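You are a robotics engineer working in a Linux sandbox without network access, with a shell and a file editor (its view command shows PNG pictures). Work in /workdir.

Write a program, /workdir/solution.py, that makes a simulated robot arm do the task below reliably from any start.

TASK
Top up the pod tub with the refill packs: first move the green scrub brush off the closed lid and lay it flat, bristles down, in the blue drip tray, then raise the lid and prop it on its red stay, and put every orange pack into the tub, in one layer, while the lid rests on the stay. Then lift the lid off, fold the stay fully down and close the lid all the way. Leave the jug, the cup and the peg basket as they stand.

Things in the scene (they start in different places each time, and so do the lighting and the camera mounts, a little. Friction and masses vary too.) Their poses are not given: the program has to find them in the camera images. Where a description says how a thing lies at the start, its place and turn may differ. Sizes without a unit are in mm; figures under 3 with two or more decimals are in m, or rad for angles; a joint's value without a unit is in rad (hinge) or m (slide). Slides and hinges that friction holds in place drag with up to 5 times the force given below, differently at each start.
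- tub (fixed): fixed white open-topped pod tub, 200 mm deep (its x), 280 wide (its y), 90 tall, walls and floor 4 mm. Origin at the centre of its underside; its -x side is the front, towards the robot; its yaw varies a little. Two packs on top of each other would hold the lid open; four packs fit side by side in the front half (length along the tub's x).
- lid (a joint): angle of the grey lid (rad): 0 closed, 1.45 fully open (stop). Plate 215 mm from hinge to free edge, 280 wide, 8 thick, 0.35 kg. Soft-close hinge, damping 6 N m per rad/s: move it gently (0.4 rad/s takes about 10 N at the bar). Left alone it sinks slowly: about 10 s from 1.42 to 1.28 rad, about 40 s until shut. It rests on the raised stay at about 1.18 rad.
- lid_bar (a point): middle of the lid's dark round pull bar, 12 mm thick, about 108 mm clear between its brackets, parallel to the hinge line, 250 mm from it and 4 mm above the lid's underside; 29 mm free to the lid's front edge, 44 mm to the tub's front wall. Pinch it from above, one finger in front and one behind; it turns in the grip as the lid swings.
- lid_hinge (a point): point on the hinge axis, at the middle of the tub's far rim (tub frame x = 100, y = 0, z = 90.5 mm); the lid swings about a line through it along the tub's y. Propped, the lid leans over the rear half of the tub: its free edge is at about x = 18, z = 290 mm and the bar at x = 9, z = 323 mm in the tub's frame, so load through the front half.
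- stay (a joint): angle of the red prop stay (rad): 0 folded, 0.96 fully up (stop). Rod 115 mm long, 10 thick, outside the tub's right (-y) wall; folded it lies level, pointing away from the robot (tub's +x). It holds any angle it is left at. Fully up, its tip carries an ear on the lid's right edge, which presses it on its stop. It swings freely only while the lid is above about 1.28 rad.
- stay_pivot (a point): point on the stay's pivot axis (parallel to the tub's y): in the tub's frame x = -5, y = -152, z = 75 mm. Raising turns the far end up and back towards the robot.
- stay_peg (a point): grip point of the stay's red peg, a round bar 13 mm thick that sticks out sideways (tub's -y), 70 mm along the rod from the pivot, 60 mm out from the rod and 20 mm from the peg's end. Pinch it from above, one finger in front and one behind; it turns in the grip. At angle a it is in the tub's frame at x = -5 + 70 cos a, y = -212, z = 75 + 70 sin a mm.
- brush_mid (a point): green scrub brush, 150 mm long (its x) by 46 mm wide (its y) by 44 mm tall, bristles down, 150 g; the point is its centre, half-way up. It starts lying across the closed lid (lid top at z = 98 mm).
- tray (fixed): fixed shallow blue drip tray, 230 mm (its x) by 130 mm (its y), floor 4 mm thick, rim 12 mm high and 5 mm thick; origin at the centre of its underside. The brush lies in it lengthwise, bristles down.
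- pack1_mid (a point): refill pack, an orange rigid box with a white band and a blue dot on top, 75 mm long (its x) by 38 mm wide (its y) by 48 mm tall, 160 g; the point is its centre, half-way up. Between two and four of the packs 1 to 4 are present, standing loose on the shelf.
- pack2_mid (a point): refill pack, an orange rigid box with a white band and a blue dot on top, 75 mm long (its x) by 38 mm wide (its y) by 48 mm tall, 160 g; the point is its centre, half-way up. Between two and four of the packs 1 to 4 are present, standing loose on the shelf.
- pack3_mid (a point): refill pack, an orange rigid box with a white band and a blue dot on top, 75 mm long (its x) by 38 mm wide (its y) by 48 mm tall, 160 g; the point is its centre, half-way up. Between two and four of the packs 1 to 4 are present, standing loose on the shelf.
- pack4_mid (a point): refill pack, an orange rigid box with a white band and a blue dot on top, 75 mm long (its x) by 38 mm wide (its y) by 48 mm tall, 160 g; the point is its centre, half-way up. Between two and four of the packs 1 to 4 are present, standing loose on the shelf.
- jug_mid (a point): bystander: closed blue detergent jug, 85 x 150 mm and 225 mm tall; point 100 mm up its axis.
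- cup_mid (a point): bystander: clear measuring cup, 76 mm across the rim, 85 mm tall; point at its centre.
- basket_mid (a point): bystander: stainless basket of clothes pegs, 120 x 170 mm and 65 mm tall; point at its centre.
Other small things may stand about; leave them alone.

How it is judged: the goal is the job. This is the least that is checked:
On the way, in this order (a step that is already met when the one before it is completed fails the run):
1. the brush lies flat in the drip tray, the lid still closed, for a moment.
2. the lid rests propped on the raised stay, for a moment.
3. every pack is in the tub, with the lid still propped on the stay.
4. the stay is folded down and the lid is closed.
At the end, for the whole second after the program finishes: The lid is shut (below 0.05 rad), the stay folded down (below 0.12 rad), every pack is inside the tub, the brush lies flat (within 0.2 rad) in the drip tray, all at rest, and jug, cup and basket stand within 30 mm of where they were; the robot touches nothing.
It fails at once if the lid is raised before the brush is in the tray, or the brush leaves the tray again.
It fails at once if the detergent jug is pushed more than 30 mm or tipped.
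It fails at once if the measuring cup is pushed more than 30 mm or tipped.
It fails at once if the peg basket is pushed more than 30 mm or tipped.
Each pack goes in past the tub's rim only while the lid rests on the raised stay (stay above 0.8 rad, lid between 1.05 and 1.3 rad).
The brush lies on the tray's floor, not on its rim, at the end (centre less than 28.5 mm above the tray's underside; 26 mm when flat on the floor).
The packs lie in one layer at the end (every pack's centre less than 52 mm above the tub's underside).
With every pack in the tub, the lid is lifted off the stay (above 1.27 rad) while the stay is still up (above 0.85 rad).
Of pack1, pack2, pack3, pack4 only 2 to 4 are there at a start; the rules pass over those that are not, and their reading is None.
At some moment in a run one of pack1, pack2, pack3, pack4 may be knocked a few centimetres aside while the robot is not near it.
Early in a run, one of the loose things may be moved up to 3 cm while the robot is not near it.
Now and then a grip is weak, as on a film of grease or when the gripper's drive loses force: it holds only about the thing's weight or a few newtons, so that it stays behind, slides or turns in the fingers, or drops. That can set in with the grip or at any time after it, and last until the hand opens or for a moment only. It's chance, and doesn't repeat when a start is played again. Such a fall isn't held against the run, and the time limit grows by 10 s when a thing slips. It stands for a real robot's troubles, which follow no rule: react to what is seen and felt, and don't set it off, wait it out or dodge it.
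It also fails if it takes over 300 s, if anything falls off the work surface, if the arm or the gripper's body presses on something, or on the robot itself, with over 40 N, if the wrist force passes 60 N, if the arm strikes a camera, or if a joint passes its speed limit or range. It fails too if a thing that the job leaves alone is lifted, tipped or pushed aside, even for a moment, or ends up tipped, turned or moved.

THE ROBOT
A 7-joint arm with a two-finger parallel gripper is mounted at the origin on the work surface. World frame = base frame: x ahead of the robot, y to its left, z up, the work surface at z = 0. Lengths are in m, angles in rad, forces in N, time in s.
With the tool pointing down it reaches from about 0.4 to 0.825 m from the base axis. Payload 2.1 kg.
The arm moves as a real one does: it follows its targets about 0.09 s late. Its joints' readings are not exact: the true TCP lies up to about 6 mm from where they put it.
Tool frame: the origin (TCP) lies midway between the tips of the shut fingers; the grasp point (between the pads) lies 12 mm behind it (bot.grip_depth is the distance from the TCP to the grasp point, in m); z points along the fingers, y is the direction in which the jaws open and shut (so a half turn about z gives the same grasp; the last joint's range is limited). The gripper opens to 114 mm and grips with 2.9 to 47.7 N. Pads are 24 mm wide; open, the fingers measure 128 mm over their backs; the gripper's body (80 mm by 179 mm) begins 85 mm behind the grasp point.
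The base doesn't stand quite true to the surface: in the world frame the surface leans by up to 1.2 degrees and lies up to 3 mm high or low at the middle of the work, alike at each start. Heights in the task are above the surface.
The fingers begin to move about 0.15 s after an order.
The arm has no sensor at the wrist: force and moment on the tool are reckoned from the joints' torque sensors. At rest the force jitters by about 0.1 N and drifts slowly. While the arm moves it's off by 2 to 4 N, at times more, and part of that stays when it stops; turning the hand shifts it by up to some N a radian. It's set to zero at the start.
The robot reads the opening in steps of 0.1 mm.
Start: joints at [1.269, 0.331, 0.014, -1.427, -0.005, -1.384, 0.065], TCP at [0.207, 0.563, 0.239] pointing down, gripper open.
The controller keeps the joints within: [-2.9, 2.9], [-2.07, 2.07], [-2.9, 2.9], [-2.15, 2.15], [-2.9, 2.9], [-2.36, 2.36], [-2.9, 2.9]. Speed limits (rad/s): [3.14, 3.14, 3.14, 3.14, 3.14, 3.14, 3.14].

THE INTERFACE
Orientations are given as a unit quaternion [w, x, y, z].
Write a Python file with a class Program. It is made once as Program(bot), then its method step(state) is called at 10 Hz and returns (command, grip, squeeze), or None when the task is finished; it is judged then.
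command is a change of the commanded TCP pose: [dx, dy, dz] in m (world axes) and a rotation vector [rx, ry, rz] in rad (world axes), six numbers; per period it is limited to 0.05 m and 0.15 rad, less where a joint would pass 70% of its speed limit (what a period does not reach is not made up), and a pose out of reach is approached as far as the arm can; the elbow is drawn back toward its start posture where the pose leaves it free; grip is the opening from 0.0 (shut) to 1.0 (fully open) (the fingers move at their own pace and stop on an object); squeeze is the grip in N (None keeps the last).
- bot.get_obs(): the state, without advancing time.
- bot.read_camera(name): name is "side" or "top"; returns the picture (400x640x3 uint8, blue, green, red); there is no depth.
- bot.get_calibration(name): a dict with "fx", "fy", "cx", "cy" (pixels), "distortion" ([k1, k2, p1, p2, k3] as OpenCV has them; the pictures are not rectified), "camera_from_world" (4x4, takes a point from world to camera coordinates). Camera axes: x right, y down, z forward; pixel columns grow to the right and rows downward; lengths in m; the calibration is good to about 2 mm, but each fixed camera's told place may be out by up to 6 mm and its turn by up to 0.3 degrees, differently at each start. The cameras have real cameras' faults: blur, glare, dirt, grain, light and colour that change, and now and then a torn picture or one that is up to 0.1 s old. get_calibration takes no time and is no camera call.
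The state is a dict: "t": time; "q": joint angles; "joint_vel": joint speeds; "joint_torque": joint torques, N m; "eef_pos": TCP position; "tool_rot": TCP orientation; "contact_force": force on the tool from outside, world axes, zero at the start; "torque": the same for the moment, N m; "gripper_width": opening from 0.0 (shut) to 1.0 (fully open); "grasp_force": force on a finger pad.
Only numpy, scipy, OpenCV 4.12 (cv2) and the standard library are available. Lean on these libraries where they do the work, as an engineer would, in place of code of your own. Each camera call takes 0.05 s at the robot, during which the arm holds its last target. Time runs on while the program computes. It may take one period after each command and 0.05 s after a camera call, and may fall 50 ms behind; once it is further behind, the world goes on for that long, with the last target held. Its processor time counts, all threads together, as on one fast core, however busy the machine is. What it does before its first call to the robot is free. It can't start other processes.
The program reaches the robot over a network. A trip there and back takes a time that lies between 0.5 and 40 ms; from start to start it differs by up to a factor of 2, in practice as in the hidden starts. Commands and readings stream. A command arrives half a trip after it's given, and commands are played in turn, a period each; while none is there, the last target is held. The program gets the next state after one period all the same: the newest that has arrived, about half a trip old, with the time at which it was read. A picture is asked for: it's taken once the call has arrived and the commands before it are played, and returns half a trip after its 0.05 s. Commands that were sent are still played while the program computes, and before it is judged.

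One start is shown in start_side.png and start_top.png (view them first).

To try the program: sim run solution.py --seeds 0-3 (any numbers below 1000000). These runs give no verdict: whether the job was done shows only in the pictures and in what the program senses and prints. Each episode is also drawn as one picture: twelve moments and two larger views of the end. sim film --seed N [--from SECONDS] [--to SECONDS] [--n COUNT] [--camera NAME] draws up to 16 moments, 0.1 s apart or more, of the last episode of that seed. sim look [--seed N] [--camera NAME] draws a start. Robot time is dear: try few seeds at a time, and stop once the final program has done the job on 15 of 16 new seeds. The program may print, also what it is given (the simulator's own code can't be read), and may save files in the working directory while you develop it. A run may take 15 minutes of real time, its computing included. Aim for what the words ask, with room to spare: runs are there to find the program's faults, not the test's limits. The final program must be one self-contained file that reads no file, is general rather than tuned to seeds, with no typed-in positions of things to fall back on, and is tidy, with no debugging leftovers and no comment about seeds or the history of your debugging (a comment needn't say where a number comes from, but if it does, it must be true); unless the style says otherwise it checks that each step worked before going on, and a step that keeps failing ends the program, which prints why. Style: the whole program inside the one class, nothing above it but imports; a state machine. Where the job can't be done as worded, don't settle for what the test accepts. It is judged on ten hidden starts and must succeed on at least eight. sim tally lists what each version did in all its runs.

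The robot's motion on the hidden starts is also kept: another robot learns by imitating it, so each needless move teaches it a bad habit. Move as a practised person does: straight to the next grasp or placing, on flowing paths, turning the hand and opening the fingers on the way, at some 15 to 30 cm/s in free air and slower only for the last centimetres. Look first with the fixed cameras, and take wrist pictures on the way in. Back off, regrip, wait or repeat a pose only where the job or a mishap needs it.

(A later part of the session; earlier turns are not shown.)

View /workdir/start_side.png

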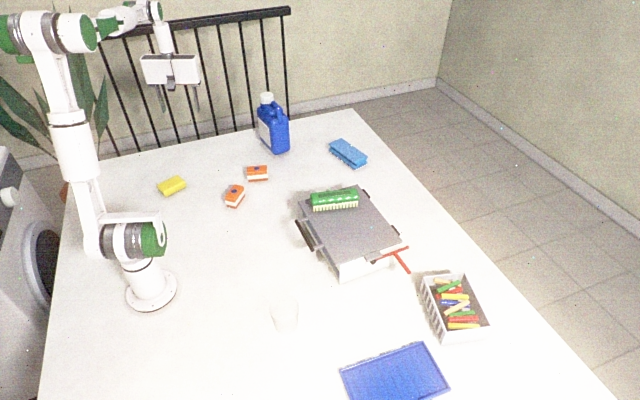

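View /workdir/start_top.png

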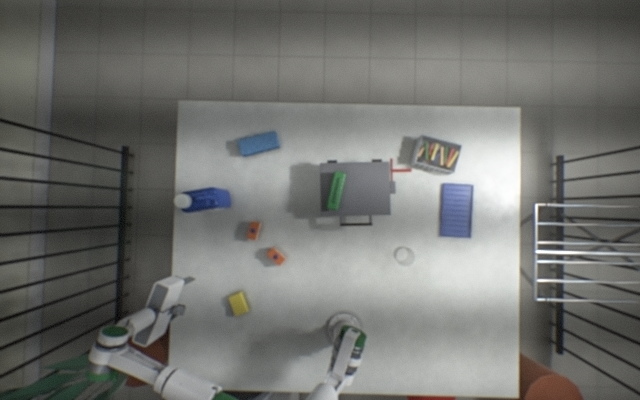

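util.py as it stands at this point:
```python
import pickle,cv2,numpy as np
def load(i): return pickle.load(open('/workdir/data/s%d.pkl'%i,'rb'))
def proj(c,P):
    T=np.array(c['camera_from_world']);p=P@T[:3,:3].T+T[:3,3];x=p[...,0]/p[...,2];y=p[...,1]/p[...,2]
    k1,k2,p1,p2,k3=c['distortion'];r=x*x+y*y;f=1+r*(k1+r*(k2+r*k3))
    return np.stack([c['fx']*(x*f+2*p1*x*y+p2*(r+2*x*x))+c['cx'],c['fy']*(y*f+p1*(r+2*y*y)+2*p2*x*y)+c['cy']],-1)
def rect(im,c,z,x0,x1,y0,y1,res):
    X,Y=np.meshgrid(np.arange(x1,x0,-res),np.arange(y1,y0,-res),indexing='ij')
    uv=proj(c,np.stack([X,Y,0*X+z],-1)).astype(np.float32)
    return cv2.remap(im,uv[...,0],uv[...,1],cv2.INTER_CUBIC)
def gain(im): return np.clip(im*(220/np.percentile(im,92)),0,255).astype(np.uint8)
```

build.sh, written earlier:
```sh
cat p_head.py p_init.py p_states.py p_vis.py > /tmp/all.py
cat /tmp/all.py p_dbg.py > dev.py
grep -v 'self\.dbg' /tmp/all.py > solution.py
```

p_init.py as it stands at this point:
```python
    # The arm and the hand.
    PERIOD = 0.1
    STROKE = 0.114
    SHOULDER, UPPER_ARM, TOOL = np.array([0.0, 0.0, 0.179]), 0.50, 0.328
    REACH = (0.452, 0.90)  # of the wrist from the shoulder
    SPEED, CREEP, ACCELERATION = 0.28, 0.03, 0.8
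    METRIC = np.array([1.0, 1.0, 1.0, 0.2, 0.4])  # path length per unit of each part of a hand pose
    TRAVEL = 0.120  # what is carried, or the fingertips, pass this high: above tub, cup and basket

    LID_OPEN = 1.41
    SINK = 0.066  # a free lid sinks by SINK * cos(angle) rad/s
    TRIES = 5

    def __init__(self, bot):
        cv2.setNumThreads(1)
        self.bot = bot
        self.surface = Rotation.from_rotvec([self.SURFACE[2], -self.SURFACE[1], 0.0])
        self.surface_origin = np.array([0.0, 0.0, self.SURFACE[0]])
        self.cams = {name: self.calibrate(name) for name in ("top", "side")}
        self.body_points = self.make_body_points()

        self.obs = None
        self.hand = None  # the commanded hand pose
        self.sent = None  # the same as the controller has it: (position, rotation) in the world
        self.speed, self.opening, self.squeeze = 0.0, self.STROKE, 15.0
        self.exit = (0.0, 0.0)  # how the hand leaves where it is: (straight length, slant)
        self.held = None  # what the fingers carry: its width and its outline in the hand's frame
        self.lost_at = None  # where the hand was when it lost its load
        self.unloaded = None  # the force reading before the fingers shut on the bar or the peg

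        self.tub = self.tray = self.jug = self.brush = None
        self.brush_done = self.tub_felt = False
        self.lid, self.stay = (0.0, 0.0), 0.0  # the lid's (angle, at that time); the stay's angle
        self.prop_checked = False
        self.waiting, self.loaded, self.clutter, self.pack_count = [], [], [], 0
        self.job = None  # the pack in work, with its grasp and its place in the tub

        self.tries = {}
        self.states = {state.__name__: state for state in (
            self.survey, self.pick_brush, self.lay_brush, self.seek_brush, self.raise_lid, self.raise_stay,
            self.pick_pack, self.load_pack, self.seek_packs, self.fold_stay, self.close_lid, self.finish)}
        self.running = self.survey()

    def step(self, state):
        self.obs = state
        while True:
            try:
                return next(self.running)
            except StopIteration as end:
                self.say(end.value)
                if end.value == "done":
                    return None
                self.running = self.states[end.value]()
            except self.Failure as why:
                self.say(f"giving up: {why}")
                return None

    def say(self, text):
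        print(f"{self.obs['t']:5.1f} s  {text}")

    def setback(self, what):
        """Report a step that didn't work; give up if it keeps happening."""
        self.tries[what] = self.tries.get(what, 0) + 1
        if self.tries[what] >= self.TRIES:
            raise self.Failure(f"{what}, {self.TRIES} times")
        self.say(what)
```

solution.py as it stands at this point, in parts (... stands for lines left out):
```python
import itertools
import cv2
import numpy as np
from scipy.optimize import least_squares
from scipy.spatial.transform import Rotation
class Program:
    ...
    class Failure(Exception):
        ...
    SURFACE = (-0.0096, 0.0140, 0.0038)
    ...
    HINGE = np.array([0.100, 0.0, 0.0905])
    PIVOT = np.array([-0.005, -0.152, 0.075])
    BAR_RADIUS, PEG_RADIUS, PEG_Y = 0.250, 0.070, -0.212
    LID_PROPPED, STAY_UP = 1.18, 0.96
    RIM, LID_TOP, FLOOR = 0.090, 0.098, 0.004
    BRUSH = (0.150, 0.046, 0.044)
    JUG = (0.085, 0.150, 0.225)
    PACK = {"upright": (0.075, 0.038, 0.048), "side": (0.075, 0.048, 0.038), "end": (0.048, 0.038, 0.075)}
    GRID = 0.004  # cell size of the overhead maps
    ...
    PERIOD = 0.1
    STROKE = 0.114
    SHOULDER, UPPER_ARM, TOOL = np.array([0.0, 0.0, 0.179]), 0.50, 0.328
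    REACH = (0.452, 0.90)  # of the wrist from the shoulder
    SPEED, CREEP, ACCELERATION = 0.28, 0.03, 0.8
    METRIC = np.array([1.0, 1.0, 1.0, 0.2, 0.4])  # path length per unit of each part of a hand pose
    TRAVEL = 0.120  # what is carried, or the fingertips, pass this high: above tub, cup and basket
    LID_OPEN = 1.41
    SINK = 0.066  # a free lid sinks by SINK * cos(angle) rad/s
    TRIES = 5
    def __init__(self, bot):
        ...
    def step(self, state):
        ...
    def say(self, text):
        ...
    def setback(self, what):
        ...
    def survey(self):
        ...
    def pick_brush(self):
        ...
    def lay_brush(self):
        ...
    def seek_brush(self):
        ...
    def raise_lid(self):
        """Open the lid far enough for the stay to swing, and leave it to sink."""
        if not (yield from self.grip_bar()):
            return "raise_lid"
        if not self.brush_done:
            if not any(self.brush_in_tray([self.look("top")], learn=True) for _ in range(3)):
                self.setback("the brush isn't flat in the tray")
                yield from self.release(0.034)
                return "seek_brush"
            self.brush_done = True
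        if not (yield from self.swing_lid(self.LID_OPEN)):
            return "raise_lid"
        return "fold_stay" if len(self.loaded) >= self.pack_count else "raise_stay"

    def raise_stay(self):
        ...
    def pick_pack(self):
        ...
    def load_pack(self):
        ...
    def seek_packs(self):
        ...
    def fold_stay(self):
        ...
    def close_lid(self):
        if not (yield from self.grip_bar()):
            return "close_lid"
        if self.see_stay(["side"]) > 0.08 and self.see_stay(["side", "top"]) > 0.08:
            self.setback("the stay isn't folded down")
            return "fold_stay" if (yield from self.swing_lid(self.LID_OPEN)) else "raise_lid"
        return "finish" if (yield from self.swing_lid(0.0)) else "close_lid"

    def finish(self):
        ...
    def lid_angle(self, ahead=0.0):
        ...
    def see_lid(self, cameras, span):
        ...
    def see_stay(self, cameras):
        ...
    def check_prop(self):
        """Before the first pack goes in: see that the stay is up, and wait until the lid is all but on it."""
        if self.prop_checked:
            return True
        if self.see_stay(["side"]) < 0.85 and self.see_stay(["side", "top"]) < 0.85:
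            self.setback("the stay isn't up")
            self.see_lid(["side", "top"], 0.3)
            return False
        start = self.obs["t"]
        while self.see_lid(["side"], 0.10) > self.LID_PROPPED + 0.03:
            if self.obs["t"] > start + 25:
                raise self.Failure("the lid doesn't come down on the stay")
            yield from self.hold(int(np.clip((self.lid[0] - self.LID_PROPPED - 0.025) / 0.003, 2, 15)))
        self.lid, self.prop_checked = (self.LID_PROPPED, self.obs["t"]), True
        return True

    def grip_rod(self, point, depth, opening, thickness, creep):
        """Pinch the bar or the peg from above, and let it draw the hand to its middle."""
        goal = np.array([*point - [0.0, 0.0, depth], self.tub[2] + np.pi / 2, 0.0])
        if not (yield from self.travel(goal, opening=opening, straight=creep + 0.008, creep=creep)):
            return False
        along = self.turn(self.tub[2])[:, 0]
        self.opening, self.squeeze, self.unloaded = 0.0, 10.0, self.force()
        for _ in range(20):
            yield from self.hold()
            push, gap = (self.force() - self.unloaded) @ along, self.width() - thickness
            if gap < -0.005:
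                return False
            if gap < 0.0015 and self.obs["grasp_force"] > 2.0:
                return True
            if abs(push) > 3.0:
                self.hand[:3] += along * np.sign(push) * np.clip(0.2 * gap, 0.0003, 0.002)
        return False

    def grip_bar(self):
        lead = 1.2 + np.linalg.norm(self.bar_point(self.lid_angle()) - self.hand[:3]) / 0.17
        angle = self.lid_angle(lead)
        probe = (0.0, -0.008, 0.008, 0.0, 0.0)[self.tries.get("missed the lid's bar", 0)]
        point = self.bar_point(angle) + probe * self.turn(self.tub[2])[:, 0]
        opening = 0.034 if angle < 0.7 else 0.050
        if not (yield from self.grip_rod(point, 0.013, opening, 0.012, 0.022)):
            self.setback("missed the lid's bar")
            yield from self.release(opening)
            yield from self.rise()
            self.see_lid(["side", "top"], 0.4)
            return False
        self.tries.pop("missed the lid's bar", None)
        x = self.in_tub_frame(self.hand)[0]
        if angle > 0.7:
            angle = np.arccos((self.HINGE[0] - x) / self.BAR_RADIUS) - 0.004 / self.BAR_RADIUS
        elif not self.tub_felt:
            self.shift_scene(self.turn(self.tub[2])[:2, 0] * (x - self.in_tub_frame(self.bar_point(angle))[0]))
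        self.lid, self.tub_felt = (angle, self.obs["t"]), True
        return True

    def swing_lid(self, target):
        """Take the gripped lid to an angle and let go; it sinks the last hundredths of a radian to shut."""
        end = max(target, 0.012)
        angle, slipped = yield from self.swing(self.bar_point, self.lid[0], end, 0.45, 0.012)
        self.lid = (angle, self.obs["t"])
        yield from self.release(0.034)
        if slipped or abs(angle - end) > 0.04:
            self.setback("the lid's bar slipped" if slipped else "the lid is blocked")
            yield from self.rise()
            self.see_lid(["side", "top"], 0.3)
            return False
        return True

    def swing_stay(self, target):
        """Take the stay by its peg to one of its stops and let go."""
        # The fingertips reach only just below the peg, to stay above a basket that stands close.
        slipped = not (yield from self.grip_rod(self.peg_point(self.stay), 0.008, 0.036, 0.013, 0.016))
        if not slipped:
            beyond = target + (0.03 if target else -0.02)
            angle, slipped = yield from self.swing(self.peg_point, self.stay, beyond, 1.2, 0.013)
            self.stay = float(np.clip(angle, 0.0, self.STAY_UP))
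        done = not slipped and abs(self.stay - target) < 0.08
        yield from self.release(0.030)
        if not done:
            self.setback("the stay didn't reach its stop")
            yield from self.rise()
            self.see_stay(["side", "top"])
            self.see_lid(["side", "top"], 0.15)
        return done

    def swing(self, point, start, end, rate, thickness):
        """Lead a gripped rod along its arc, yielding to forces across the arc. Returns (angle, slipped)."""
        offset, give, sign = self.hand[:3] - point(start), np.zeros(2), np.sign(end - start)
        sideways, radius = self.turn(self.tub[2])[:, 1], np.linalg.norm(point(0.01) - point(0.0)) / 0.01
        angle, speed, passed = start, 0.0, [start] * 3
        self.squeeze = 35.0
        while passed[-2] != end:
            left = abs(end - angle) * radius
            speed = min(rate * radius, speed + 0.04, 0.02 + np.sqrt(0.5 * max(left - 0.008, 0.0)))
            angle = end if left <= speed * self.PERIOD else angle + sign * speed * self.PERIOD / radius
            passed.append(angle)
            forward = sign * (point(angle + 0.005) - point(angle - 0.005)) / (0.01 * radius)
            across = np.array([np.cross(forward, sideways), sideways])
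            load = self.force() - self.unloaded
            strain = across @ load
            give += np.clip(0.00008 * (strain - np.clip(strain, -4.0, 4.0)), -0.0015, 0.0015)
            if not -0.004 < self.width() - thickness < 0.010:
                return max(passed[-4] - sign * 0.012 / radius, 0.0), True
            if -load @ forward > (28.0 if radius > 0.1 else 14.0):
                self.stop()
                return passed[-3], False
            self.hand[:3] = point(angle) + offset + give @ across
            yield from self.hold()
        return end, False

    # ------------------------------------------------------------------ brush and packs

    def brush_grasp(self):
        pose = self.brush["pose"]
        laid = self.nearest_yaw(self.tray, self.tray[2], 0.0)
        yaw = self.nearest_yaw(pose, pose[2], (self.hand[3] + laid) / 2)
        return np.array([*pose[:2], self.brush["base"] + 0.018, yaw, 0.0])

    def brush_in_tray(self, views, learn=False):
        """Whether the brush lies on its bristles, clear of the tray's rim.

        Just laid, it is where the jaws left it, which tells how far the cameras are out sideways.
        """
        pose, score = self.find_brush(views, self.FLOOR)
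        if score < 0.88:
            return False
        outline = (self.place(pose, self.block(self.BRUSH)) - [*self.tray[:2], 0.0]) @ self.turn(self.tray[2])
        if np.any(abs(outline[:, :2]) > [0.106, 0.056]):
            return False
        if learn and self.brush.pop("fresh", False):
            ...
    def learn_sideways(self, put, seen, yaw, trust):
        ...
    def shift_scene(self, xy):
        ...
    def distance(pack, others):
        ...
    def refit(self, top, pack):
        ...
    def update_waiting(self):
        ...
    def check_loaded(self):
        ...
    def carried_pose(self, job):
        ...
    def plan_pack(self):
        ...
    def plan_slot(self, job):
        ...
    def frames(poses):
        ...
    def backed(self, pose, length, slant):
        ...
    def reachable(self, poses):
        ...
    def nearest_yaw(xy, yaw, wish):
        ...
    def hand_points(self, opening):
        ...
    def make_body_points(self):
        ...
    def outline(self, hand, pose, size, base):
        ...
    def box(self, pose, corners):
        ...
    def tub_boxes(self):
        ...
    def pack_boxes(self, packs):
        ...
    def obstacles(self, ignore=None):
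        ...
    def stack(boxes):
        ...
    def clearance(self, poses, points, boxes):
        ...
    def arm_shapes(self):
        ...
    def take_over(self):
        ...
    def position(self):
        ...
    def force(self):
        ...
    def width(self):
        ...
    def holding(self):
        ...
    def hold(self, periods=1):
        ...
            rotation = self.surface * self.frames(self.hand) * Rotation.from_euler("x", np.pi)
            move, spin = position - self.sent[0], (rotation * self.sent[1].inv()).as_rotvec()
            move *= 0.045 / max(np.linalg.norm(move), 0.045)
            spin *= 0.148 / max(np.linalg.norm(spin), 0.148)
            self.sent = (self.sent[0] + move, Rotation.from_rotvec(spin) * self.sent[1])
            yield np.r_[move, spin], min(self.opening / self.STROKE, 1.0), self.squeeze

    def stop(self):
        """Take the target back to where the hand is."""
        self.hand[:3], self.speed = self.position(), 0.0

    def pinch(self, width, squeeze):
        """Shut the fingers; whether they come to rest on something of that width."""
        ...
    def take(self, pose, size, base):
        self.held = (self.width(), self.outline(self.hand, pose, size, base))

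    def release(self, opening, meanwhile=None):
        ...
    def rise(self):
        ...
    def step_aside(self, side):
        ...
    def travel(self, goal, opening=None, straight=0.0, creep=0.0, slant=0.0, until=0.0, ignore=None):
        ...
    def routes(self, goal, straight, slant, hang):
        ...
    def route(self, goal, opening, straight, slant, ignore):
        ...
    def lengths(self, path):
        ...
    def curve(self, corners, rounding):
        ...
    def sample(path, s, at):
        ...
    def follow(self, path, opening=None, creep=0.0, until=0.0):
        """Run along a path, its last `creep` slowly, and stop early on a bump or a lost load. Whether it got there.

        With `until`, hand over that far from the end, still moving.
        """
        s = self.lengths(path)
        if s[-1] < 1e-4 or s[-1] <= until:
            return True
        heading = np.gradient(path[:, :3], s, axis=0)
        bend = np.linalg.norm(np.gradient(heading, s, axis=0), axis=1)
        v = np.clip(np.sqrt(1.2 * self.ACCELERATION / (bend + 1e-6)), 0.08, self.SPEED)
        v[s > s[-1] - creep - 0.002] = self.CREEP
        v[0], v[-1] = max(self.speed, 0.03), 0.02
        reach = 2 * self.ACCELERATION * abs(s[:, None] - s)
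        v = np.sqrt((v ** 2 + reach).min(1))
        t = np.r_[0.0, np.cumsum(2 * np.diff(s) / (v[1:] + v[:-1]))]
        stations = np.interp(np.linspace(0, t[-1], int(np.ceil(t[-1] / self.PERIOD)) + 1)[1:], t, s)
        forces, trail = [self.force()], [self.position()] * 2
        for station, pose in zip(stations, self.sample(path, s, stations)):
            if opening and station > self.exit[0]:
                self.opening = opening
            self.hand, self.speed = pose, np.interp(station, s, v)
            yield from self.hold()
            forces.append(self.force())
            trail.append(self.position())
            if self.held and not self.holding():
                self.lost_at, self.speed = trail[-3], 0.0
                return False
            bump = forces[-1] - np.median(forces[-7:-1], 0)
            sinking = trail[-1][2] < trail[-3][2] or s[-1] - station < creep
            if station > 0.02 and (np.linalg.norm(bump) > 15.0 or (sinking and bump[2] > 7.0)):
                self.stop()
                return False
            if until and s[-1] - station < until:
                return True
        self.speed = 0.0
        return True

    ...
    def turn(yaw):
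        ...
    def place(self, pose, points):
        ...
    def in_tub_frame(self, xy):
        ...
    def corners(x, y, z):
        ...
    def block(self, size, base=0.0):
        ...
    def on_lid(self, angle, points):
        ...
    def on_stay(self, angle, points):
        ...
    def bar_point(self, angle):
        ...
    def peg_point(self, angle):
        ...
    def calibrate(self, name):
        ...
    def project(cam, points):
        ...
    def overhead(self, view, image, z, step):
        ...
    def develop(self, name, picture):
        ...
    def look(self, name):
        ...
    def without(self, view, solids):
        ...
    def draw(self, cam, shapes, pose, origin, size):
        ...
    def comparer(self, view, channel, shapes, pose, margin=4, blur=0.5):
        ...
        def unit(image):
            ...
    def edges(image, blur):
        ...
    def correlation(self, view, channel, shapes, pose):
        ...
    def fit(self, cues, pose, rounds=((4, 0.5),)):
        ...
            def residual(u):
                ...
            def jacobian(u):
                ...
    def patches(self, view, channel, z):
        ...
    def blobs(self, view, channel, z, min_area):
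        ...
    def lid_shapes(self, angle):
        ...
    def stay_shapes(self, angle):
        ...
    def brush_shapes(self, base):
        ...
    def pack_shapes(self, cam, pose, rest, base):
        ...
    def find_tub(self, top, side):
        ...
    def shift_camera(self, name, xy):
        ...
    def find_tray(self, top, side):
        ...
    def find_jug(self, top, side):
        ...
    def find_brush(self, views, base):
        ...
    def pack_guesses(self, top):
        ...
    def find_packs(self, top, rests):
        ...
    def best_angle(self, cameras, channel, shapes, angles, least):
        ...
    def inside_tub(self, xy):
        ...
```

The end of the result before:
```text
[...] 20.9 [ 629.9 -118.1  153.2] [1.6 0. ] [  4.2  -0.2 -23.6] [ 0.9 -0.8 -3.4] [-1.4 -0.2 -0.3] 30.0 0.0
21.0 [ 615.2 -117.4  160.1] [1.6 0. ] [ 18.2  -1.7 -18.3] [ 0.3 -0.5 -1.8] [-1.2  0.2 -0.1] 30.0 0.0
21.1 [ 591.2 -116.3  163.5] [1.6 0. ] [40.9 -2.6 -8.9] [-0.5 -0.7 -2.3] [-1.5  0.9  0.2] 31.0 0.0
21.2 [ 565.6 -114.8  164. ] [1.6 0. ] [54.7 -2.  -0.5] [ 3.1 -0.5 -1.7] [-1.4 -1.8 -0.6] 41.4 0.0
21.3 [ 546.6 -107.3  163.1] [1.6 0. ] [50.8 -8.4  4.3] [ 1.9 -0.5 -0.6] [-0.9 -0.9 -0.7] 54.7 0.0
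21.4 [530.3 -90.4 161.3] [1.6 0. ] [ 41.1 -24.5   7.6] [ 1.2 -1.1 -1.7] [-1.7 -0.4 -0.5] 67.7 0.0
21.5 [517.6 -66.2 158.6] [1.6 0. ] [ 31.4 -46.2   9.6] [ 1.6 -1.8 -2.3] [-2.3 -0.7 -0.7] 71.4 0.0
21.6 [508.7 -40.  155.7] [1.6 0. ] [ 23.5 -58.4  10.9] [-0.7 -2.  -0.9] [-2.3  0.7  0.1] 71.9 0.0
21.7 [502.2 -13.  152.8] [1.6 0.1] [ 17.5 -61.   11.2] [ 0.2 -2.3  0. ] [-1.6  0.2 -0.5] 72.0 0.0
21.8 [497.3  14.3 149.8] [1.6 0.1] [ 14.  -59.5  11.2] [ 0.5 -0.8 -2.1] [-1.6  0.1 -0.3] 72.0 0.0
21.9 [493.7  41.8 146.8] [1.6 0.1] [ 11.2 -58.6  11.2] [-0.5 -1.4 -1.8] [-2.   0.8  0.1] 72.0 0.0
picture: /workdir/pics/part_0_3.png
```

```bash
cd /workdir; python3 - <<'E'
s=open('p_states.py').read()
def rep(a,b,c=1):
    global s
    assert s.count(a)>=1,a
    s=s.replace(a,b)
def between(a,b,new):
    global s
    i=s.index(a);j=s.index(b,i);s=s[:i]+new+s[j:]
between("        start = self.obs[\"t\"]\n        while self.see_lid","    def grip_rod",'''        start, before = self.obs["t"], np.inf
        while True:
            angle = self.see_lid(["side"], 0.14)
            at_rest = abs(angle - before) < 0.003 and angle < self.LID_PROPPED + 0.07
            if at_rest or angle < self.LID_PROPPED + 0.035:
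                self.lid, self.prop_checked = (angle, self.obs["t"]), True
                return True
            if self.obs["t"] > start + 25:
                raise self.Failure("the lid doesn't come down on the stay")
            before = angle
            yield from self.hold(int(np.clip((angle - self.LID_PROPPED - 0.03) / 0.0025, 4, 20)))

''')
between("    def grip_rod","    def grip_bar",'''    def grip_rod(self, point, depth, opening, thickness, creep):
        """Pinch the bar or the peg from above, and let it draw the hand to its middle."""
        goal = np.array([*point - [0.0, 0.0, depth], self.tub[2] + np.pi / 2, 0.0])
        if not (yield from self.travel(goal, opening=opening, straight=creep + 0.008, creep=creep)):
            return False
        along = self.turn(self.tub[2])[:, 0]
        self.opening, self.squeeze, self.unloaded = 0.0, 15.0, self.force()
        for _ in range(20):
            yield from self.hold()
            push, gap = (self.force() - self.unloaded) @ along, self.width() - thickness
            self.dbg('   centre', round(push, 1), round(gap * 1000, 1), round(self.obs["grasp_force"], 1), self.in_tub_frame(self.position()), v=2)
            gripped = gap < 0.001 and self.obs["grasp_force"] > 2.0
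            if gap < -0.005:
                return False
            if gripped or abs(push) > 3.0:
                self.hand[:3] += along * ((self.position() - self.hand[:3]) @ along)
            if gripped:
                return True
        return False

''')
rep("end = max(target, 0.012)\n        angle, slipped = yield from self.swing(self.bar_point, self.lid[0], end, 0.45, 0.012)","end = max(target, 0.015)\n        angle, slipped = yield from self.swing(self.bar_point, self.lid[0], end, 0.42, 0.012)")
rep('''            beyond = target + (0.03 if target else -0.02)
            angle, slipped = yield from self.swing(self.peg_point, self.stay, beyond, 1.2, 0.013)''','''            press = 0.02 if target else -0.03
            angle, slipped = yield from self.swing(self.peg_point, self.stay, target + press, 1.2, 0.013)''')
between("    def swing(self","    # ------------------------------------------------------------------ brush and packs",'''    def swing(self, point, start, end, rate, thickness):
        """Lead a gripped rod along its arc until the hand is at `end` or meets a stop. Returns (angle, slipped).

        The arm gives under load, so the angle is read off the hand's measured position.
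        """
        offset, give, sign = self.hand[:3] - point(start), np.zeros(2), np.sign(end - start)
        forward, sideways = self.turn(self.tub[2]).T[:2]
        radius = np.linalg.norm(point(0.01) - point(0.0)) / 0.01
        angles = np.linspace(-0.2, 1.55, 71)
        arc = np.array([point(a) for a in angles]) + offset
        target, speed, reached, drags = start, 0.0, [start] * 3, []
        self.squeeze = 35.0
        while sign * (target - end) * radius < 0.025:
            if reached[-1] > 0.6:  # up here the jaws fix the rod's place, while along the fingers it can slide
                order = np.argsort(arc[16:] @ forward) + 16
                reached.append(np.interp(self.position() @ forward, arc[order] @ forward, angles[order]))
            else:
                reached.append(np.interp(self.position()[2], arc[:, 2], angles))
            if not -0.004 < self.width() - thickness < 0.010:
                return max(reached[-2] - sign * 0.015 / radius, 0.0), True
            ahead = sign * (point(reached[-1] + 0.005) - point(reached[-1] - 0.005)) / (0.01 * radius)
            across = np.array([np.cross(ahead, sideways), sideways])
            load = self.force() - self.unloaded
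            strain, left = across @ load, sign * (end - reached[-1]) * radius
            drags.append(-load @ ahead)
            self.dbg('   swing', round(target, 3), round(reached[-1], 3), round(drags[-1], 1), strain.round(1), (give * 1000).round(1), round(self.width() * 1000, 1), round(self.obs["grasp_force"], 1), v=2)
            if drags[-1] > 32.0 or (left < 0.008 and drags[-1] > np.median(drags) + 8.0):
                self.stop()
                break
            coasting = 2 * sign * (reached[-1] - reached[-2]) * radius
            if left < min(coasting, 0.004) + 0.0005:
                return end, False
            speed = min(rate * radius, speed + 0.04, 0.018 + np.sqrt(0.5 * max(sign * (end - target) * radius - 0.005, 0.0)))
            target += sign * speed * self.PERIOD / radius
            give += np.clip(0.00012 * (strain - np.clip(strain, -4.0, 4.0)), -0.0015, 0.0015)
            self.hand[:3] = point(target) + offset + give @ across
            yield from self.hold()
        return reached[-1], False

''')
rep('''        if not (yield from self.swing_lid(self.LID_OPEN)):
            return "raise_lid"
        return "fold_stay" if len(self.loaded) >= self.pack_count else "raise_stay"''','''        loaded = len(self.loaded) >= self.pack_count
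        if not (yield from self.swing_lid(self.LID_WIDE if loaded or self.lid[0] > 0.9 else self.LID_OPEN)):
            return "raise_lid"
        return "fold_stay" if loaded else "raise_stay"''')
rep("(yield from self.swing_lid(self.LID_OPEN)) else","(yield from self.swing_lid(self.LID_WIDE)) else")
rep('''        self.held = (self.width(), self.outline(self.hand, pose, size, base))''','''        self.held = (self.width(), self.outline(self.hand, pose, size, base))
        self.trim([0.0, 0.0, 0.5 * (self.position()[2] - self.hand[2])])''')
rep('''    def stop(self):''','''    def trim(self, error):
        """Allow for the controller's target lying a little off from the sum of the commands."""
        self.sent = (self.sent[0] + error, self.sent[1])

    def stop(self):''')
rep('''            if until and s[-1]''','''            if s[-1] - station < creep - 0.006:
                off, course = trail[-1] - pose[:3], heading[-2] / np.linalg.norm(heading[-2])
                self.trim(0.25 * (off - (off @ course) * course))
            if until and s[-1]''')
open('p_states.py','w').write(s)
s=open('p_init.py').read()
rep("    LID_OPEN = 1.41\n","    LID_OPEN, LID_WIDE = 1.39, 1.42  # the first leaves time for the stay, yet little waiting after it\n")
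rep("SINK = 0.066","SINK = 0.062")
open('p_init.py','w').write(s)
E
sh build.sh; sim run dev.py --seeds 4-5 | sed 's/np.float64//g;s/array//g'
```

```text
seed 4: ran (79.94 s, 0.51 s of it while the program computed)
  peaks (forces smoothed over 0.04 s; joint_speed as a share of its limit): {'wrist_N': 15.31, 'joint_speed': 0.61}
  printed:
           tub [ 0.572  0.114 -0.092] 0.8256 [-0.753 -0.992  9.097] 0.7916 0.5904
      0.8 s  4 packs to load
      0.8 s  pick_brush
      4.8 s  lay_brush
      8.3 s  raise_lid
           bar felt 0.0000 0.0041
           brush check [ 0.488 -0.351  3.149] 0.9544 {'pose': ([ 0.489, -0.356, -0.014]), 'base': 0.004, 'fresh': True}
           sideways -0.0056 [0.014 1.   ] along 0.0013
     16.0 s  raise_stay
           peg felt [-0.001  0.   ] lid 1.3437
             refit [ 0.  0. -0.] 0.9628
             refit [ 0. -0.  0.] 0.9606
             refit [-0.008  0.016 -0.06 ] 0.9673
             refit [-0.    0.    0.02] 0.9652
     20.9 s  a pack has moved
     20.9 s  pick_pack
           see stay ['side'] 0.9200 expected 0.9600
           see lid ['side'] 1.2917 expected 1.2466
           see lid ['side'] 1.2605 expected 1.2522
           see lid ['side'] 1.2245 expected 1.2185
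           see lid ['side'] 1.2147 expected 1.2120
     30.0 s  load_pack
             refit [0.001 0.    0.006] 0.9568
             refit [-0.  0. -0.] 0.9376
             refit [ 0.  0. -0.] 0.9639
     33.3 s  pick_pack
           loaded [-0.039 -0.086] 0.9317
           sideways -0.0032 [0.09  0.996] along -0.0012
     36.8 s  load_pack
             refit [0.    0.    0.013] 0.9419
             refit [0. 0. 0.] 0.9637
     39.5 s  pick_pack
           loaded [-0.039 -0.03 ] 0.9266
           sideways 0.0015 [0.09  0.996] along -0.0017
     42.8 s  load_pack
             refit [ 0.  0. -0.] 0.9535
     45.4 s  pick_pack
           loaded [-0.038  0.03 ] 0.9334
           sideways 0.0014 [0.09  0.996] along -0.0018
     48.9 s  load_pack
     51.7 s  raise_lid
           bar felt 1.1800 -0.0006
     56.5 s  fold_stay
           peg felt [-0.002 -0.   ] lid 1.3836
           see lid ['top'] 1.4011 expected 1.3668
     61.1 s  close_lid
           bar felt 1.3636 0.0010
           see stay ['side'] 0.1012 expected 0.0000
           see stay ['side', 'top'] 0.0998 expected 0.1012
     65.0 s  the stay isn't folded down
     66.0 s  fold_stay
           peg felt [-0.001  0.   ] lid 1.3813
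           see lid ['top'] 1.3999 expected 1.3730
     70.1 s  close_lid
           bar felt 1.3622 0.0017
           see stay ['side'] 0.0067 expected 0.0000
     78.0 s  finish
           see lid ['side'] 0.0086 expected 0.0000
     78.5 s  done
    data/run_19383007.pkl
seed 5: ran (72.9 s, 0.38 s of it while the program computed)
  peaks (forces smoothed over 0.04 s; joint_speed as a share of its limit): {'wrist_N': 14.92, 'joint_speed': 0.53}
  printed:
           tub [ 0.577  0.069 -0.055] 0.7300 [-0.154  4.102 22.933] 0.8083 0.5823
      0.7 s  4 packs to load
      0.7 s  pick_brush
      5.0 s  lay_brush
      8.7 s  raise_lid
           bar felt 0.0000 -0.0001
           brush check [ 0.404 -0.488  3.014] 0.9606 {'pose': ([ 0.408, -0.496, -0.135]), 'base': 0.004, 'fresh': True}
           sideways -0.0077 [0.135 0.991] along 0.0059
     16.6 s  raise_stay
           peg felt [-0.  0.] lid 1.3437
             refit [ 0.     0.    -0.001] 0.9584
             refit [0. 0. 0.] 0.9659
             refit [ 0.  0. -0.] 0.9687
             refit [ 0.    -0.     0.002] 0.9702
     21.3 s  pick_pack
           see stay ['side'] 0.9219 expected 0.9600
           see lid ['side'] 1.2924 expected 1.2420
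           see lid ['side'] 1.2608 expected 1.2535
           see lid ['side'] 1.2251 expected 1.2193
           see lid ['side'] 1.2142 expected 1.2108
     31.0 s  load_pack
             refit [0. 0. 0.] 0.9658
             refit [ 0.  0. -0.] 0.9685
             refit [ 0.001 -0.     0.002] 0.9696
     34.6 s  pick_pack
           loaded [-0.045 -0.087] 0.9659
           sideways -0.0017 [0.049 0.999] along 0.0052
     38.4 s  load_pack
             refit [0. 0. 0.] 0.9655
             refit [ 0.     0.    -0.001] 0.9686
     41.4 s  pick_pack
           loaded [-0.037 -0.028] 0.9543
           sideways -0.0012 [0.049 0.999] along -0.0026
     45.2 s  load_pack
             refit [-0.     0.001 -0.044] 0.9240
     48.2 s  pick_pack
           loaded [-0.038  0.031] 0.9456
           sideways 0.0005 [0.049 0.999] along -0.0015
     51.4 s  load_pack
     54.0 s  raise_lid
           bar felt 1.1800 -0.0002
     58.5 s  fold_stay
           peg felt [-0.001  0.   ] lid 1.3836
           see lid ['top'] 1.3791 expected 1.3655
     63.2 s  close_lid
           bar felt 1.3368 0.0019
           see stay ['side'] 0.0839 expected 0.0000
           see stay ['side', 'top'] 0.0742 expected 0.0839
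     71.0 s  finish
           see lid ['side'] -0.0020 expected 0.0000
     71.5 s  done
    data/run_19375299.pkl
seed 4 drawn, picture: /workdir/pics/film_17_4.png
seed 5 drawn, picture: /workdir/pics/film_17_5.png
2 run
```

View /workdir/pics/film_17_4.png

```bash
cd /workdir; python3 -c "
from util import *
np.set_printoptions(precision=1,suppress=True,linewidth=200)
r=pickle.load(open('data/run_19383007.pkl','rb'))
for l in r['lines']:
  t=float(l[:6])
  if 11<t<12.2 or 15<t<21 or 54.5<t<61.2 or 76.5<t: print(l)
for o,h,p,op in r['log']:
  if 58.5<o['t']<61.5 or 38<o['t']<40.3 or 42<o['t']<43: print(round(o['t'],2),h[:3]*1000,(p-h[:3])*1000,o['contact_force'],round(o['gripper_width']*114,1),round(o['grasp_force'],1))
"
```

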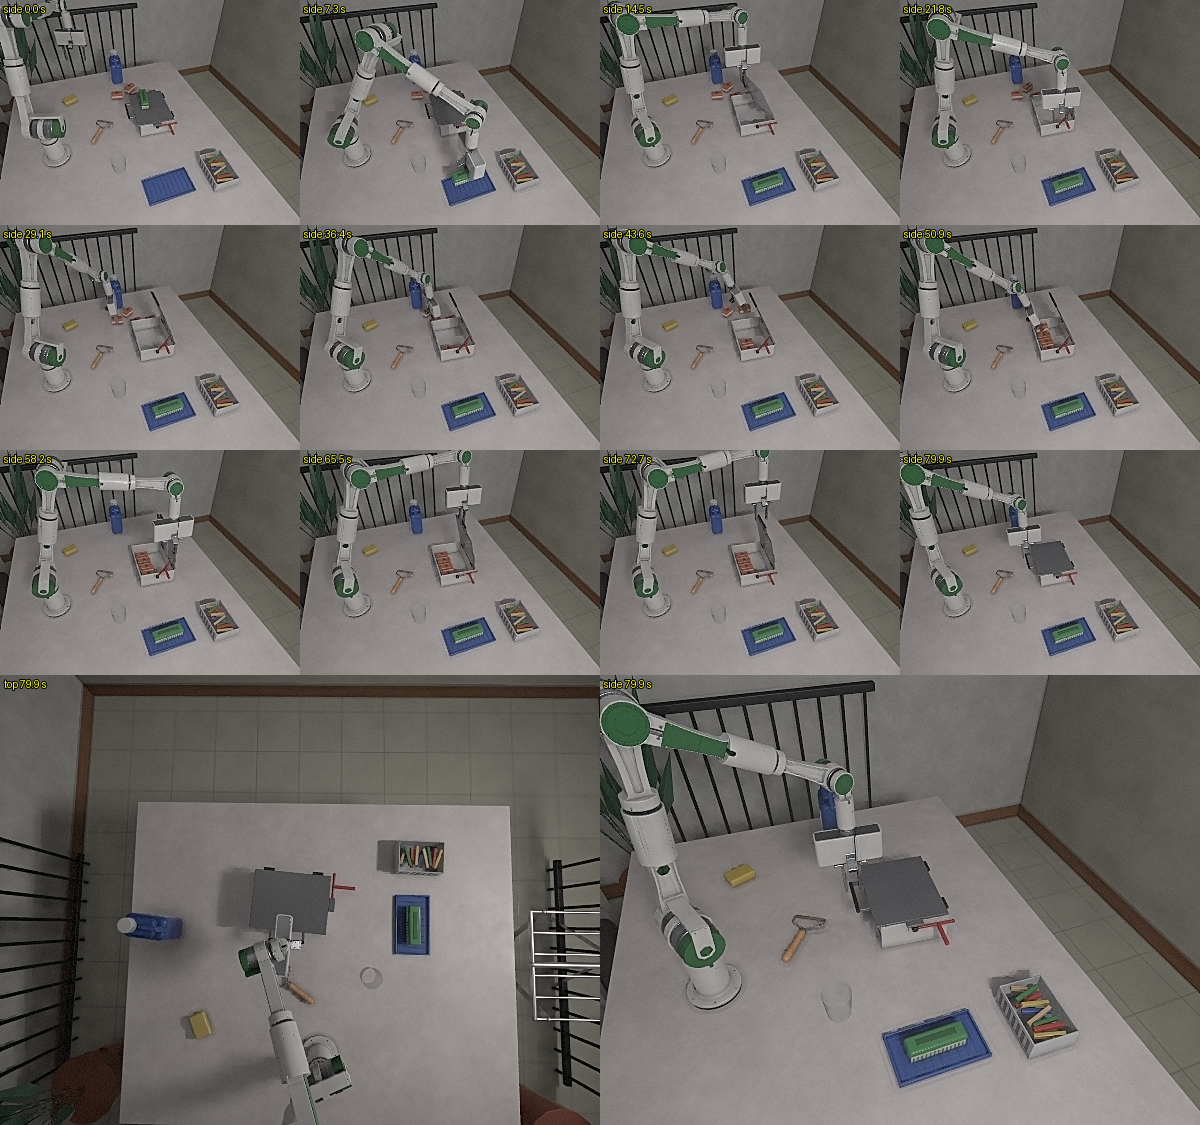

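```text
 11.68    centre 1.0000 22.0000 0.0000 [-0.15   0.001]
 11.78    centre 1.3000 21.5000 0.0000 [-0.15  0.  ]
 11.88    centre 1.1000 11.6000 0.0000 [-0.151  0.   ]
 11.97    centre 4.0000 -0.3000 15.0000 [-0.146  0.001]
 11.97 bar felt 0.0000 0.0041
 11.97 brush check [ 0.488 -0.351  3.149] 0.9544 {'pose': array([ 0.489, -0.356, -0.014]), 'base': 0.004, 'fresh': True}
 11.97 sideways -0.0056 [0.014 1.   ] along 0.0013
 11.97    swing 0.0000 0.0060 2.6000 [-4.1  3.2] [0. 0.] 11.7000 15.0000
 12.16    swing 0.0160 0.0080 2.3000 [-5.   2.6] [-0.  0.] 11.4000 35.0000
 15.06    swing 1.2240 1.1510 12.2000 [ 4.6 -0.6] [-2.2  0. ] 11.4000 35.0000
 15.16    swing 1.2660 1.1930 12.6000 [5.8 1.6] [-2.1  0. ] 11.4000 35.0000
 15.26    swing 1.3080 1.2360 12.0000 [3.1 0.4] [-1.9  0. ] 11.4000 35.0000
 15.36    swing 1.3500 1.2780 12.5000 [6.1 0.6] [-1.9  0. ] 11.4000 35.0000
 15.46    swing 1.3770 1.3210 12.3000 [6.3 1.5] [-1.7  0. ] 11.4000 35.0000
 15.56    swing 1.3840 1.3570 8.9000 [5.8 1.1] [-1.4  0. ] 11.4000 35.0000
 15.66    swing 1.3920 1.3780 5.9000 [1.4 1.2] [-1.2  0. ] 11.4000 35.0000
 15.96 ## raise_stay
 15.96   route 19 0.0039 0.5470 top 0.3750
 19.06    centre -0.1000 23.0000 0.0000 [ 0.065 -0.212]
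 19.16    centre -0.5000 22.5000 0.0000 [ 0.065 -0.212]
 19.26    centre -0.7000 12.6000 0.0000 [ 0.065 -0.212]
 19.36    centre -6.1000 -0.2000 12.8000 [ 0.064 -0.212]
 19.36 peg felt [-0.001  0.   ] lid 1.3437
 19.36    swing 0.0000 0.0220 -2.9000 [6.  0.3] [0. 0.] 12.8000 12.8000
 19.46    swing 0.0570 0.0210 -2.6000 [ 2.4 -0. ] [0.2 0. ] 12.5000 35.0000
 19.56    swing 0.1710 0.0290 4.4000 [0.5 1. ] [0.2 0. ] 12.5000 35.0000
 19.66    swing 0.2910 0.1030 9.7000 [-2.7 -0.5] [0.2 0. ] 12.5000 35.0000
 19.76    swing 0.4110 0.2450 9.5000 [-2.1 -0.2] [0.2 0. ] 12.5000 35.0000
 19.86    swing 0.5310 0.3770 8.9000 [-0.5 -0.1] [0.2 0. ] 12.5000 35.0000
 19.96    swing 0.6510 0.5150 9.2000 [1.5 0.3] [0.2 0. ] 12.5000 35.0000
 20.06    swing 0.7710 0.6560 8.5000 [ 1.6 -1.1] [0.2 0. ] 12.5000 35.0000
 20.16    swing 0.8910 0.7000 7.8000 [-1.   0.2] [0.2 0. ] 12.4000 35.0000
 20.26    swing 0.9520 0.8150 8.0000 [ 1.8 -0.8] [0.2 0. ] 12.4000 35.0000
 20.36    swing 0.9780 0.8830 7.3000 [ 1.7 -0.2] [0.2 0. ] 12.3000 35.0000
 20.46    swing 1.0040 0.9130 8.6000 [0.  1.6] [0.2 0. ] 12.1000 35.0000
 20.56    swing 1.0290 0.9370 8.2000 [ 0.4 -0.4] [0.2 0. ] 12.1000 35.3000
 20.86   refit [ 0.  0. -0.] 0.9628
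 20.86   refit [ 0. -0.  0.] 0.9606
 20.86   refit [-0.008  0.016 -0.06 ] 0.9673
 20.86   refit [-0.    0.    0.02] 0.9652
 20.86   guess [0.642 0.3   0.   ] 0.8650
 20.86   guess [0.534 0.312 0.   ] 0.8591
 20.86   guess [0.514 0.44  0.785] 0.8165
 20.86   guess [0.418 0.372 2.749] 0.8098
 20.86   guess [0.242 0.08  0.785] 0.6292
 20.86   guess [ 0.746 -0.444  0.   ] 0.5377
 20.86   guess [ 0.758 -0.376  1.571] 0.4800
 20.86   guess [0.202 0.04  0.785] 0.4321
 20.86   cand [0.643 0.303 0.103] [0.96]
 20.86   cand [0.535 0.316 0.102] [0.96]
 20.86   cand [0.515 0.443 0.639] [0.97]
 20.86   cand [0.42  0.377 2.94 ] [0.97]
 20.86   cand [0.241 0.08  0.875] [0.7, 0.36, 0.55]
 20.86   cand [0.204 0.035 0.623] [0.43, 0.24, 0.49]
 20.86 ## a pack has moved
 20.86 ## pick_pack
 20.86   plan 0.5400 0.0000 [0.535 0.316 0.022 0.101 0.12 ] 0.0380 0.0720 0.0000 room 0.0110 slot [-0.04  -0.089]
 20.86   plan 0.5000 0.0000 [0.535 0.316 0.022 0.101 0.05 ] 0.0380 0.0720 0.0000 room 0.0120 slot [-0.04  -0.089]
 20.86   plan 0.3100 0.0000 [ 0.42   0.377  0.022 -0.207  0.12 ] 0.0380 0.0720 0.0000 room 0.0380 slot [-0.04  -0.089]
 20.86   route 6 0.0087 0.6770 top 0.1700
 54.69    centre -0.8000 38.1000 0.0000 [ 0.008 -0.   ]
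 54.79    centre -0.7000 37.4000 0.0000 [ 0.008 -0.   ]
 54.89    centre -1.8000 27.6000 0.0000 [ 0.008 -0.   ]
 54.99    centre -1.6000 14.5000 0.0000 [ 0.008 -0.   ]
 55.09    centre -1.2000 1.0000 1.0000 [ 0.008 -0.   ]
 55.19    centre -2.0000 -0.3000 15.0000 [ 0.008 -0.   ]
 55.19 bar felt 1.1800 -0.0006
 55.19    swing 1.1770 1.1770 1.7000 [1.3 1.2] [0. 0.] 11.7000 15.0000
 55.29    swing 1.1930 1.1780 1.5000 [2.  1.3] [0. 0.] 11.4000 35.0000
 55.39    swing 1.2250 1.1800 4.6000 [-3.1 -0.2] [0. 0.] 11.4000 35.0000
 55.49    swing 1.2670 1.1970 9.5000 [ 0.5 -2.3] [0. 0.] 11.4000 35.0000
 55.59    swing 1.3090 1.2280 11.1000 [ 2.6 -1.2] [0. 0.] 11.4000 35.0000
 55.69    swing 1.3510 1.2660 12.2000 [ 4.4 -2.3] [0. 0.] 11.4000 35.0000
 55.79    swing 1.3900 1.3070 13.2000 [ 3.7 -1.5] [0. 0.] 11.4000 35.0000
 55.89    swing 1.4110 1.3490 11.2000 [ 4.  -2.5] [0. 0.] 11.4000 35.0000
 55.99    swing 1.4180 1.3820 9.7000 [ 2.6 -2.4] [0. 0.] 11.4000 35.0000
 56.09    swing 1.4260 1.4010 5.5000 [ 2.1 -0.8] [0. 0.] 11.4000 35.0000
 56.19    swing 1.4330 1.4120 5.1000 [ 0.5 -1.6] [0. 0.] 11.4000 35.0000
 56.49 ## fold_stay
 56.49   route 18 0.0038 0.4890 top 0.3760
 59.39    centre -0.2000 23.0000 0.0000 [ 0.037 -0.212]
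 59.49    centre -0.5000 22.5000 0.0000 [ 0.037 -0.212]
 59.59    centre -0.7000 12.6000 0.0000 [ 0.037 -0.212]
 59.69    centre -5.2000 -0.2000 11.8000 [ 0.035 -0.212]
 59.69 peg felt [-0.002 -0.   ] lid 1.3836
 59.69    swing 0.9200 0.9200 3.5000 [-3.9  1. ] [0. 0.] 12.8000 11.8000
 59.79    swing 0.8630 0.9130 1.7000 [-2.2  0.5] [0. 0.] 12.5000 35.0000
 59.89    swing 0.7490 0.8980 6.6000 [1.9 0.8] [0. 0.] 12.5000 35.0000
 59.99    swing 0.6290 0.8110 7.9000 [2.1 1.8] [0. 0.] 12.5000 35.0000
 60.09    swing 0.5090 0.6930 8.1000 [ 2.2 -0.1] [0. 0.] 12.5000 35.0000
 60.19    swing 0.3890 0.5740 9.1000 [1.5 0.8] [0. 0.] 12.5000 35.0000
 60.29    swing 0.2690 0.4220 7.4000 [-1.4  1.8] [0. 0.] 12.5000 35.0000
 60.39    swing 0.1490 0.3030 6.0000 [-1.4  0.1] [0. 0.] 12.5000 35.0000
 60.49    swing 0.0350 0.1950 6.3000 [-3.6  1.6] [0. 0.] 12.5000 35.0000
 60.59    swing 0.0100 0.0900 7.0000 [-2.2  1.4] [0. 0.] 12.5000 35.0000
 60.69    swing -0.0160 0.0480 6.2000 [-3.3  1.4] [0. 0.] 12.5000 35.0000
 60.79    swing -0.0420 0.0240 6.1000 [-3.3  1. ] [0. 0.] 12.5000 35.0000
 61.09    scores [0.787]
 61.09 see lid ['top'] 1.4011 expected 1.3668
 61.09 ## close_lid
 61.09   route 19 0.0030 0.5490 top 0.3780
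 76.59    swing 0.3550 0.4230 10.5000 [-5.4 -1. ] [-1.3  0. ] 11.4000 35.0000
 76.69    swing 0.3130 0.3820 8.9000 [-2.3  0.1] [-1.4  0. ] 11.4000 35.0000
 76.79    swing 0.2710 0.3420 8.7000 [-2.4  1.1] [-1.4  0. ] 11.4000 35.0000
 76.89    swing 0.2290 0.3000 9.5000 [-4.  0.] [-1.4  0. ] 11.4000 35.0000
 76.99    swing 0.1870 0.2570 8.3000 [-4.3  1.2] [-1.4  0. ] 11.4000 35.0000
 77.09    swing 0.1450 0.2140 8.7000 [-3.  -0.1] [-1.5  0. ] 11.4000 35.0000
 77.19    swing 0.1030 0.1700 10.0000 [-4.5 -1.4] [-1.5  0. ] 11.4000 35.0000
 77.29    swing 0.0610 0.1270 9.5000 [-2.4 -0.1] [-1.5  0. ] 11.4000 35.0000
 77.39    swing 0.0310 0.0840 8.4000 [-1.6 -0.6] [-1.5  0. ] 11.4000 35.0000
 77.49    swing 0.0240 0.0500 5.1000 [-1.2 -0.6] [-1.5  0. ] 11.4000 35.0000
 77.59    swing 0.0170 0.0340 2.4000 [ 2.1 -1.3] [-1.5  0. ] 11.4000 35.0000
 77.69    swing 0.0090 0.0240 1.7000 [ 1.  -1.3] [-1.5  0. ] 11.4000 35.0000
 77.99 ## finish
 78.49    scores [0.528]
 78.49 see lid ['side'] 0.0086 expected 0.0000
 78.49 ## done
38.06 [532.2 110.9 141.2] [-2.5 49.9  1.5] [ 0.8  4.  -1. ] 38.1 15.0
38.16 [533.1  96.3 134.1] [-1.9 37.8  8.6] [ 2.6  2.5 -2.8] 38.1 15.0
38.26 [533.5  87.6 119.6] [-1.  23.  22.2] [ 1.   4.1 -0.5] 38.1 15.0
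38.36 [533.7  85.1  96.2] [-0.2 10.2 40.6] [ 0.7  3.5 -0.4] 38.1 15.0
38.46 [533.7  85.1  70.5] [ 0.6  2.4 53.3] [ 1.1  4.5 -0.7] 38.1 15.0
38.56 [533.7  85.1  51.7] [ 0.8 -1.8 50.4] [ 1.2  4.  -0.5] 38.1 15.0
38.66 [533.7  85.1  40.4] [ 0.4 -2.3 36.5] [ 1.4  4.2 -2.8] 38.1 15.0
38.76 [533.7  85.1  35.8] [-0.1 -2.1 21. ] [ 2.1  5.1 -2.8] 38.1 15.0
38.86 [533.7  85.1  32.9] [-0.2 -2.  11.2] [ 1.2  3.5 -3. ] 38.1 15.0
38.96 [533.7  85.1  30. ] [ 0.1 -1.4  8.1] [ 1.9  3.6 -2.6] 38.1 15.0
39.06 [533.7  85.1  27.4] [ 0.3 -0.8  7.4] [2.8 4.5 0.2] 38.1 15.0
39.16 [533.7  85.1  25. ] [ 0.2 -0.3  6.6] [ 1.9  4.7 -1.3] 38.1 15.0
39.26 [533.7  85.1  25. ] [ 0.  -0.2  3.7] [ 1.1  2.9 -1.4] 38.1 15.0
39.36 [533.7  85.1  25. ] [0.2 0.  1.7] [0.6 3.6 2.8] 38.1 15.0
39.54 [533.7  85.1  32. ] [ 0.2  0.2 -6.1] [ 0.2  4.1 -1.1] 44.2 0.0
39.64 [533.7  85.1  46.6] [ -0.1   0.2 -20.9] [ 1.9  4.5 -1. ] 45.8 0.0
39.74 [533.7  85.1  69. ] [ -3.4  -0.9 -40.6] [ 1.2  4.4 -2.4] 45.9 0.0
39.84 [533.7  85.1  92.5] [ -3.4  -0.8 -50.7] [ 2.5  4.5 -1.8] 46.0 0.0
39.94 [534.7  88.3 108.1] [ -3.8  -3.3 -45.1] [ 1.   4.3 -0.9] 46.0 0.0
40.04 [538.3  99.1 117.1] [ -6.4 -14.  -30.7] [ 1.3  3.6 -0.5] 46.0 0.0
40.14 [544.8 118.5 120. ] [-11.3 -31.8 -16.1] [ 1.9  3.3 -0.8] 46.5 0.0
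40.24 [553.3 144.2 120. ] [-16.1 -49.6  -5.5] [1.2 2.7 0.1] 56.0 0.0
42.04 [640.9 301.2  26.8] [-2.1 -1.5  6.4] [-0.   2.7 -0.1] 60.0 0.0
42.14 [641.9 301.3  24.3] [-2.2 -1.1  6.1] [-0.1  3.5  0.1] 60.0 0.0
42.24 [642.8 301.4  22. ] [-2.3 -0.4  5.5] [1.8 3.4 0.5] 60.0 0.0
42.34 [642.8 301.4  22. ] [-1.5  0.3  3. ] [1.  2.4 0.9] 60.0 0.0
42.44 [642.8 301.4  22. ] [-0.8  0.6  0.7] [ 1.4  2.8 -0.9] 60.0 0.0
42.62 [642.8 301.4  22. ] [-0.5  0.6  0.4] [1.6 2.4 0.1] 51.6 0.0
42.73 [642.8 301.4  22. ] [-0.5  0.7  0.6] [1.5 2.5 1. ] 38.8 1.1
42.83 [640.2 301.1  28.5] [ 2.1  1.1 -5.8] [ 2.5  2.6 -0.4] 38.1 14.9
42.92 [634.8 300.6  42. ] [  7.4   1.6 -19.4] [ 3.   2.8 -1.3] 38.1 15.0
58.59 [ 594.4 -104.3  140.5] [ 0.5 -0.  33.3] [ 0.8  0.4 -0.2] 36.0 0.0
58.69 [ 594.4 -104.3  136.6] [ 0.3 -0.  18.7] [ 2.5  1.5 -0.2] 36.0 0.0
58.79 [ 594.4 -104.3  133.6] [ 0.5  0.3 10.8] [2.4 0.3 1. ] 36.0 0.0
58.89 [ 594.4 -104.3  130.7] [0.5 0.5 8.3] [3.1 0.5 0.9] 36.0 0.0
58.99 [ 594.4 -104.3  127.8] [0.5 0.4 7.6] [0.8 0.3 1.2] 36.0 0.0
59.09 [ 594.4 -104.3  125.1] [0.3 0.2 6.9] [2.6 0.5 0.4] 36.0 0.0
59.19 [ 594.4 -104.3  122.7] [0. 0. 6.] [1.1 2.8 0.9] 36.0 0.0
59.29 [ 594.4 -104.3  122.7] [-0.1 -0.2  3.1] [ 2.8 -0.5  0.8] 36.0 0.0
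59.39 [ 594.4 -104.3  122.7] [-0.2 -0.2  0.6] [ 2.6 -0.4  0.6] 36.0 0.0
59.49 [ 594.4 -104.3  122.7] [-0.2 -0.2  0. ] [2.3 0.6 0.8] 35.5 0.0
59.59 [ 594.4 -104.3  122.7] [-0.2 -0.2 -0.1] [2.2 0.6 0. ] 25.6 0.0
59.69 [ 595.1 -104.3  120.2] [-3.1  0.   1.7] [-2.3  1.  -0.2] 12.8 11.8
59.79 [ 600.9 -104.9  114.6] [-8.5  0.5  7. ] [0.1 0.2 0.1] 12.5 35.0
59.89 [ 606.2 -105.3  108.2] [-13.    0.8  12.6] [-1.2  0.7  6.4] 12.5 35.0
59.99 [ 610.7 -105.7  101.1] [-12.9   0.8  15.3] [-1.3  1.7  7.8] 12.5 35.0
60.09 [ 614.3 -106.1   93.5] [-10.9   0.6  16.6] [-0.7 -0.3  8.4] 12.5 35.0
60.19 [ 617.  -106.3   85.6] [-8.7  0.5 17.5] [-0.8  0.6  9.2] 12.5 35.0
60.29 [ 618.7 -106.5   77.4] [-6.3  0.3 18.3] [-1.4  1.7  6.9] 12.5 35.0
60.39 [ 619.5 -106.5   69.5] [-3.7  0.1 18.4] [-0.3 -0.1  6.1] 12.5 35.0
60.49 [ 619.5 -106.5   67.7] [-1.4 -0.1 12.9] [-1.8  1.5  6.3] 12.5 35.0
60.59 [ 619.5 -106.5   65.9] [ 0.2 -0.2  7.4] [0.1 1.2 7.6] 12.5 35.0
60.69 [ 619.5 -106.5   64.1] [ 0.7 -0.3  6.3] [-0.7  1.2  6.8] 12.5 35.0
60.79 [ 619.5 -106.5   64.1] [ 0.9 -0.3  4.6] [-0.6  0.8  6.8] 12.5 35.0
60.89 [ 619.5 -106.5   64.1] [ 1.1 -0.3  3. ] [-0.   0.2  6. ] 12.5 35.0
60.99 [ 619.5 -106.5   64.1] [ 1.1 -0.3  2.7] [-1.1 -0.3  2.7] 13.0 3.1
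61.09 [ 619.5 -106.5   71. ] [ 3.6 -0.5 -5.9] [ 1.5  0.8 -0.5] 22.8 0.0
61.27 [ 619.5 -106.5   85.5] [ -0.2  -0.1 -21.1] [ 2.8  0.7 -0.2] 29.9 0.0
61.38 [ 619.5 -106.5  107.7] [ -3.7   0.4 -41.7] [ 1.4 -0.1 -1.9] 30.0 0.0
61.48 [ 619.5 -106.5  135.1] [ -3.6   0.3 -55.7] [ 3.  -1.8 -1. ] 30.0 0.0
```

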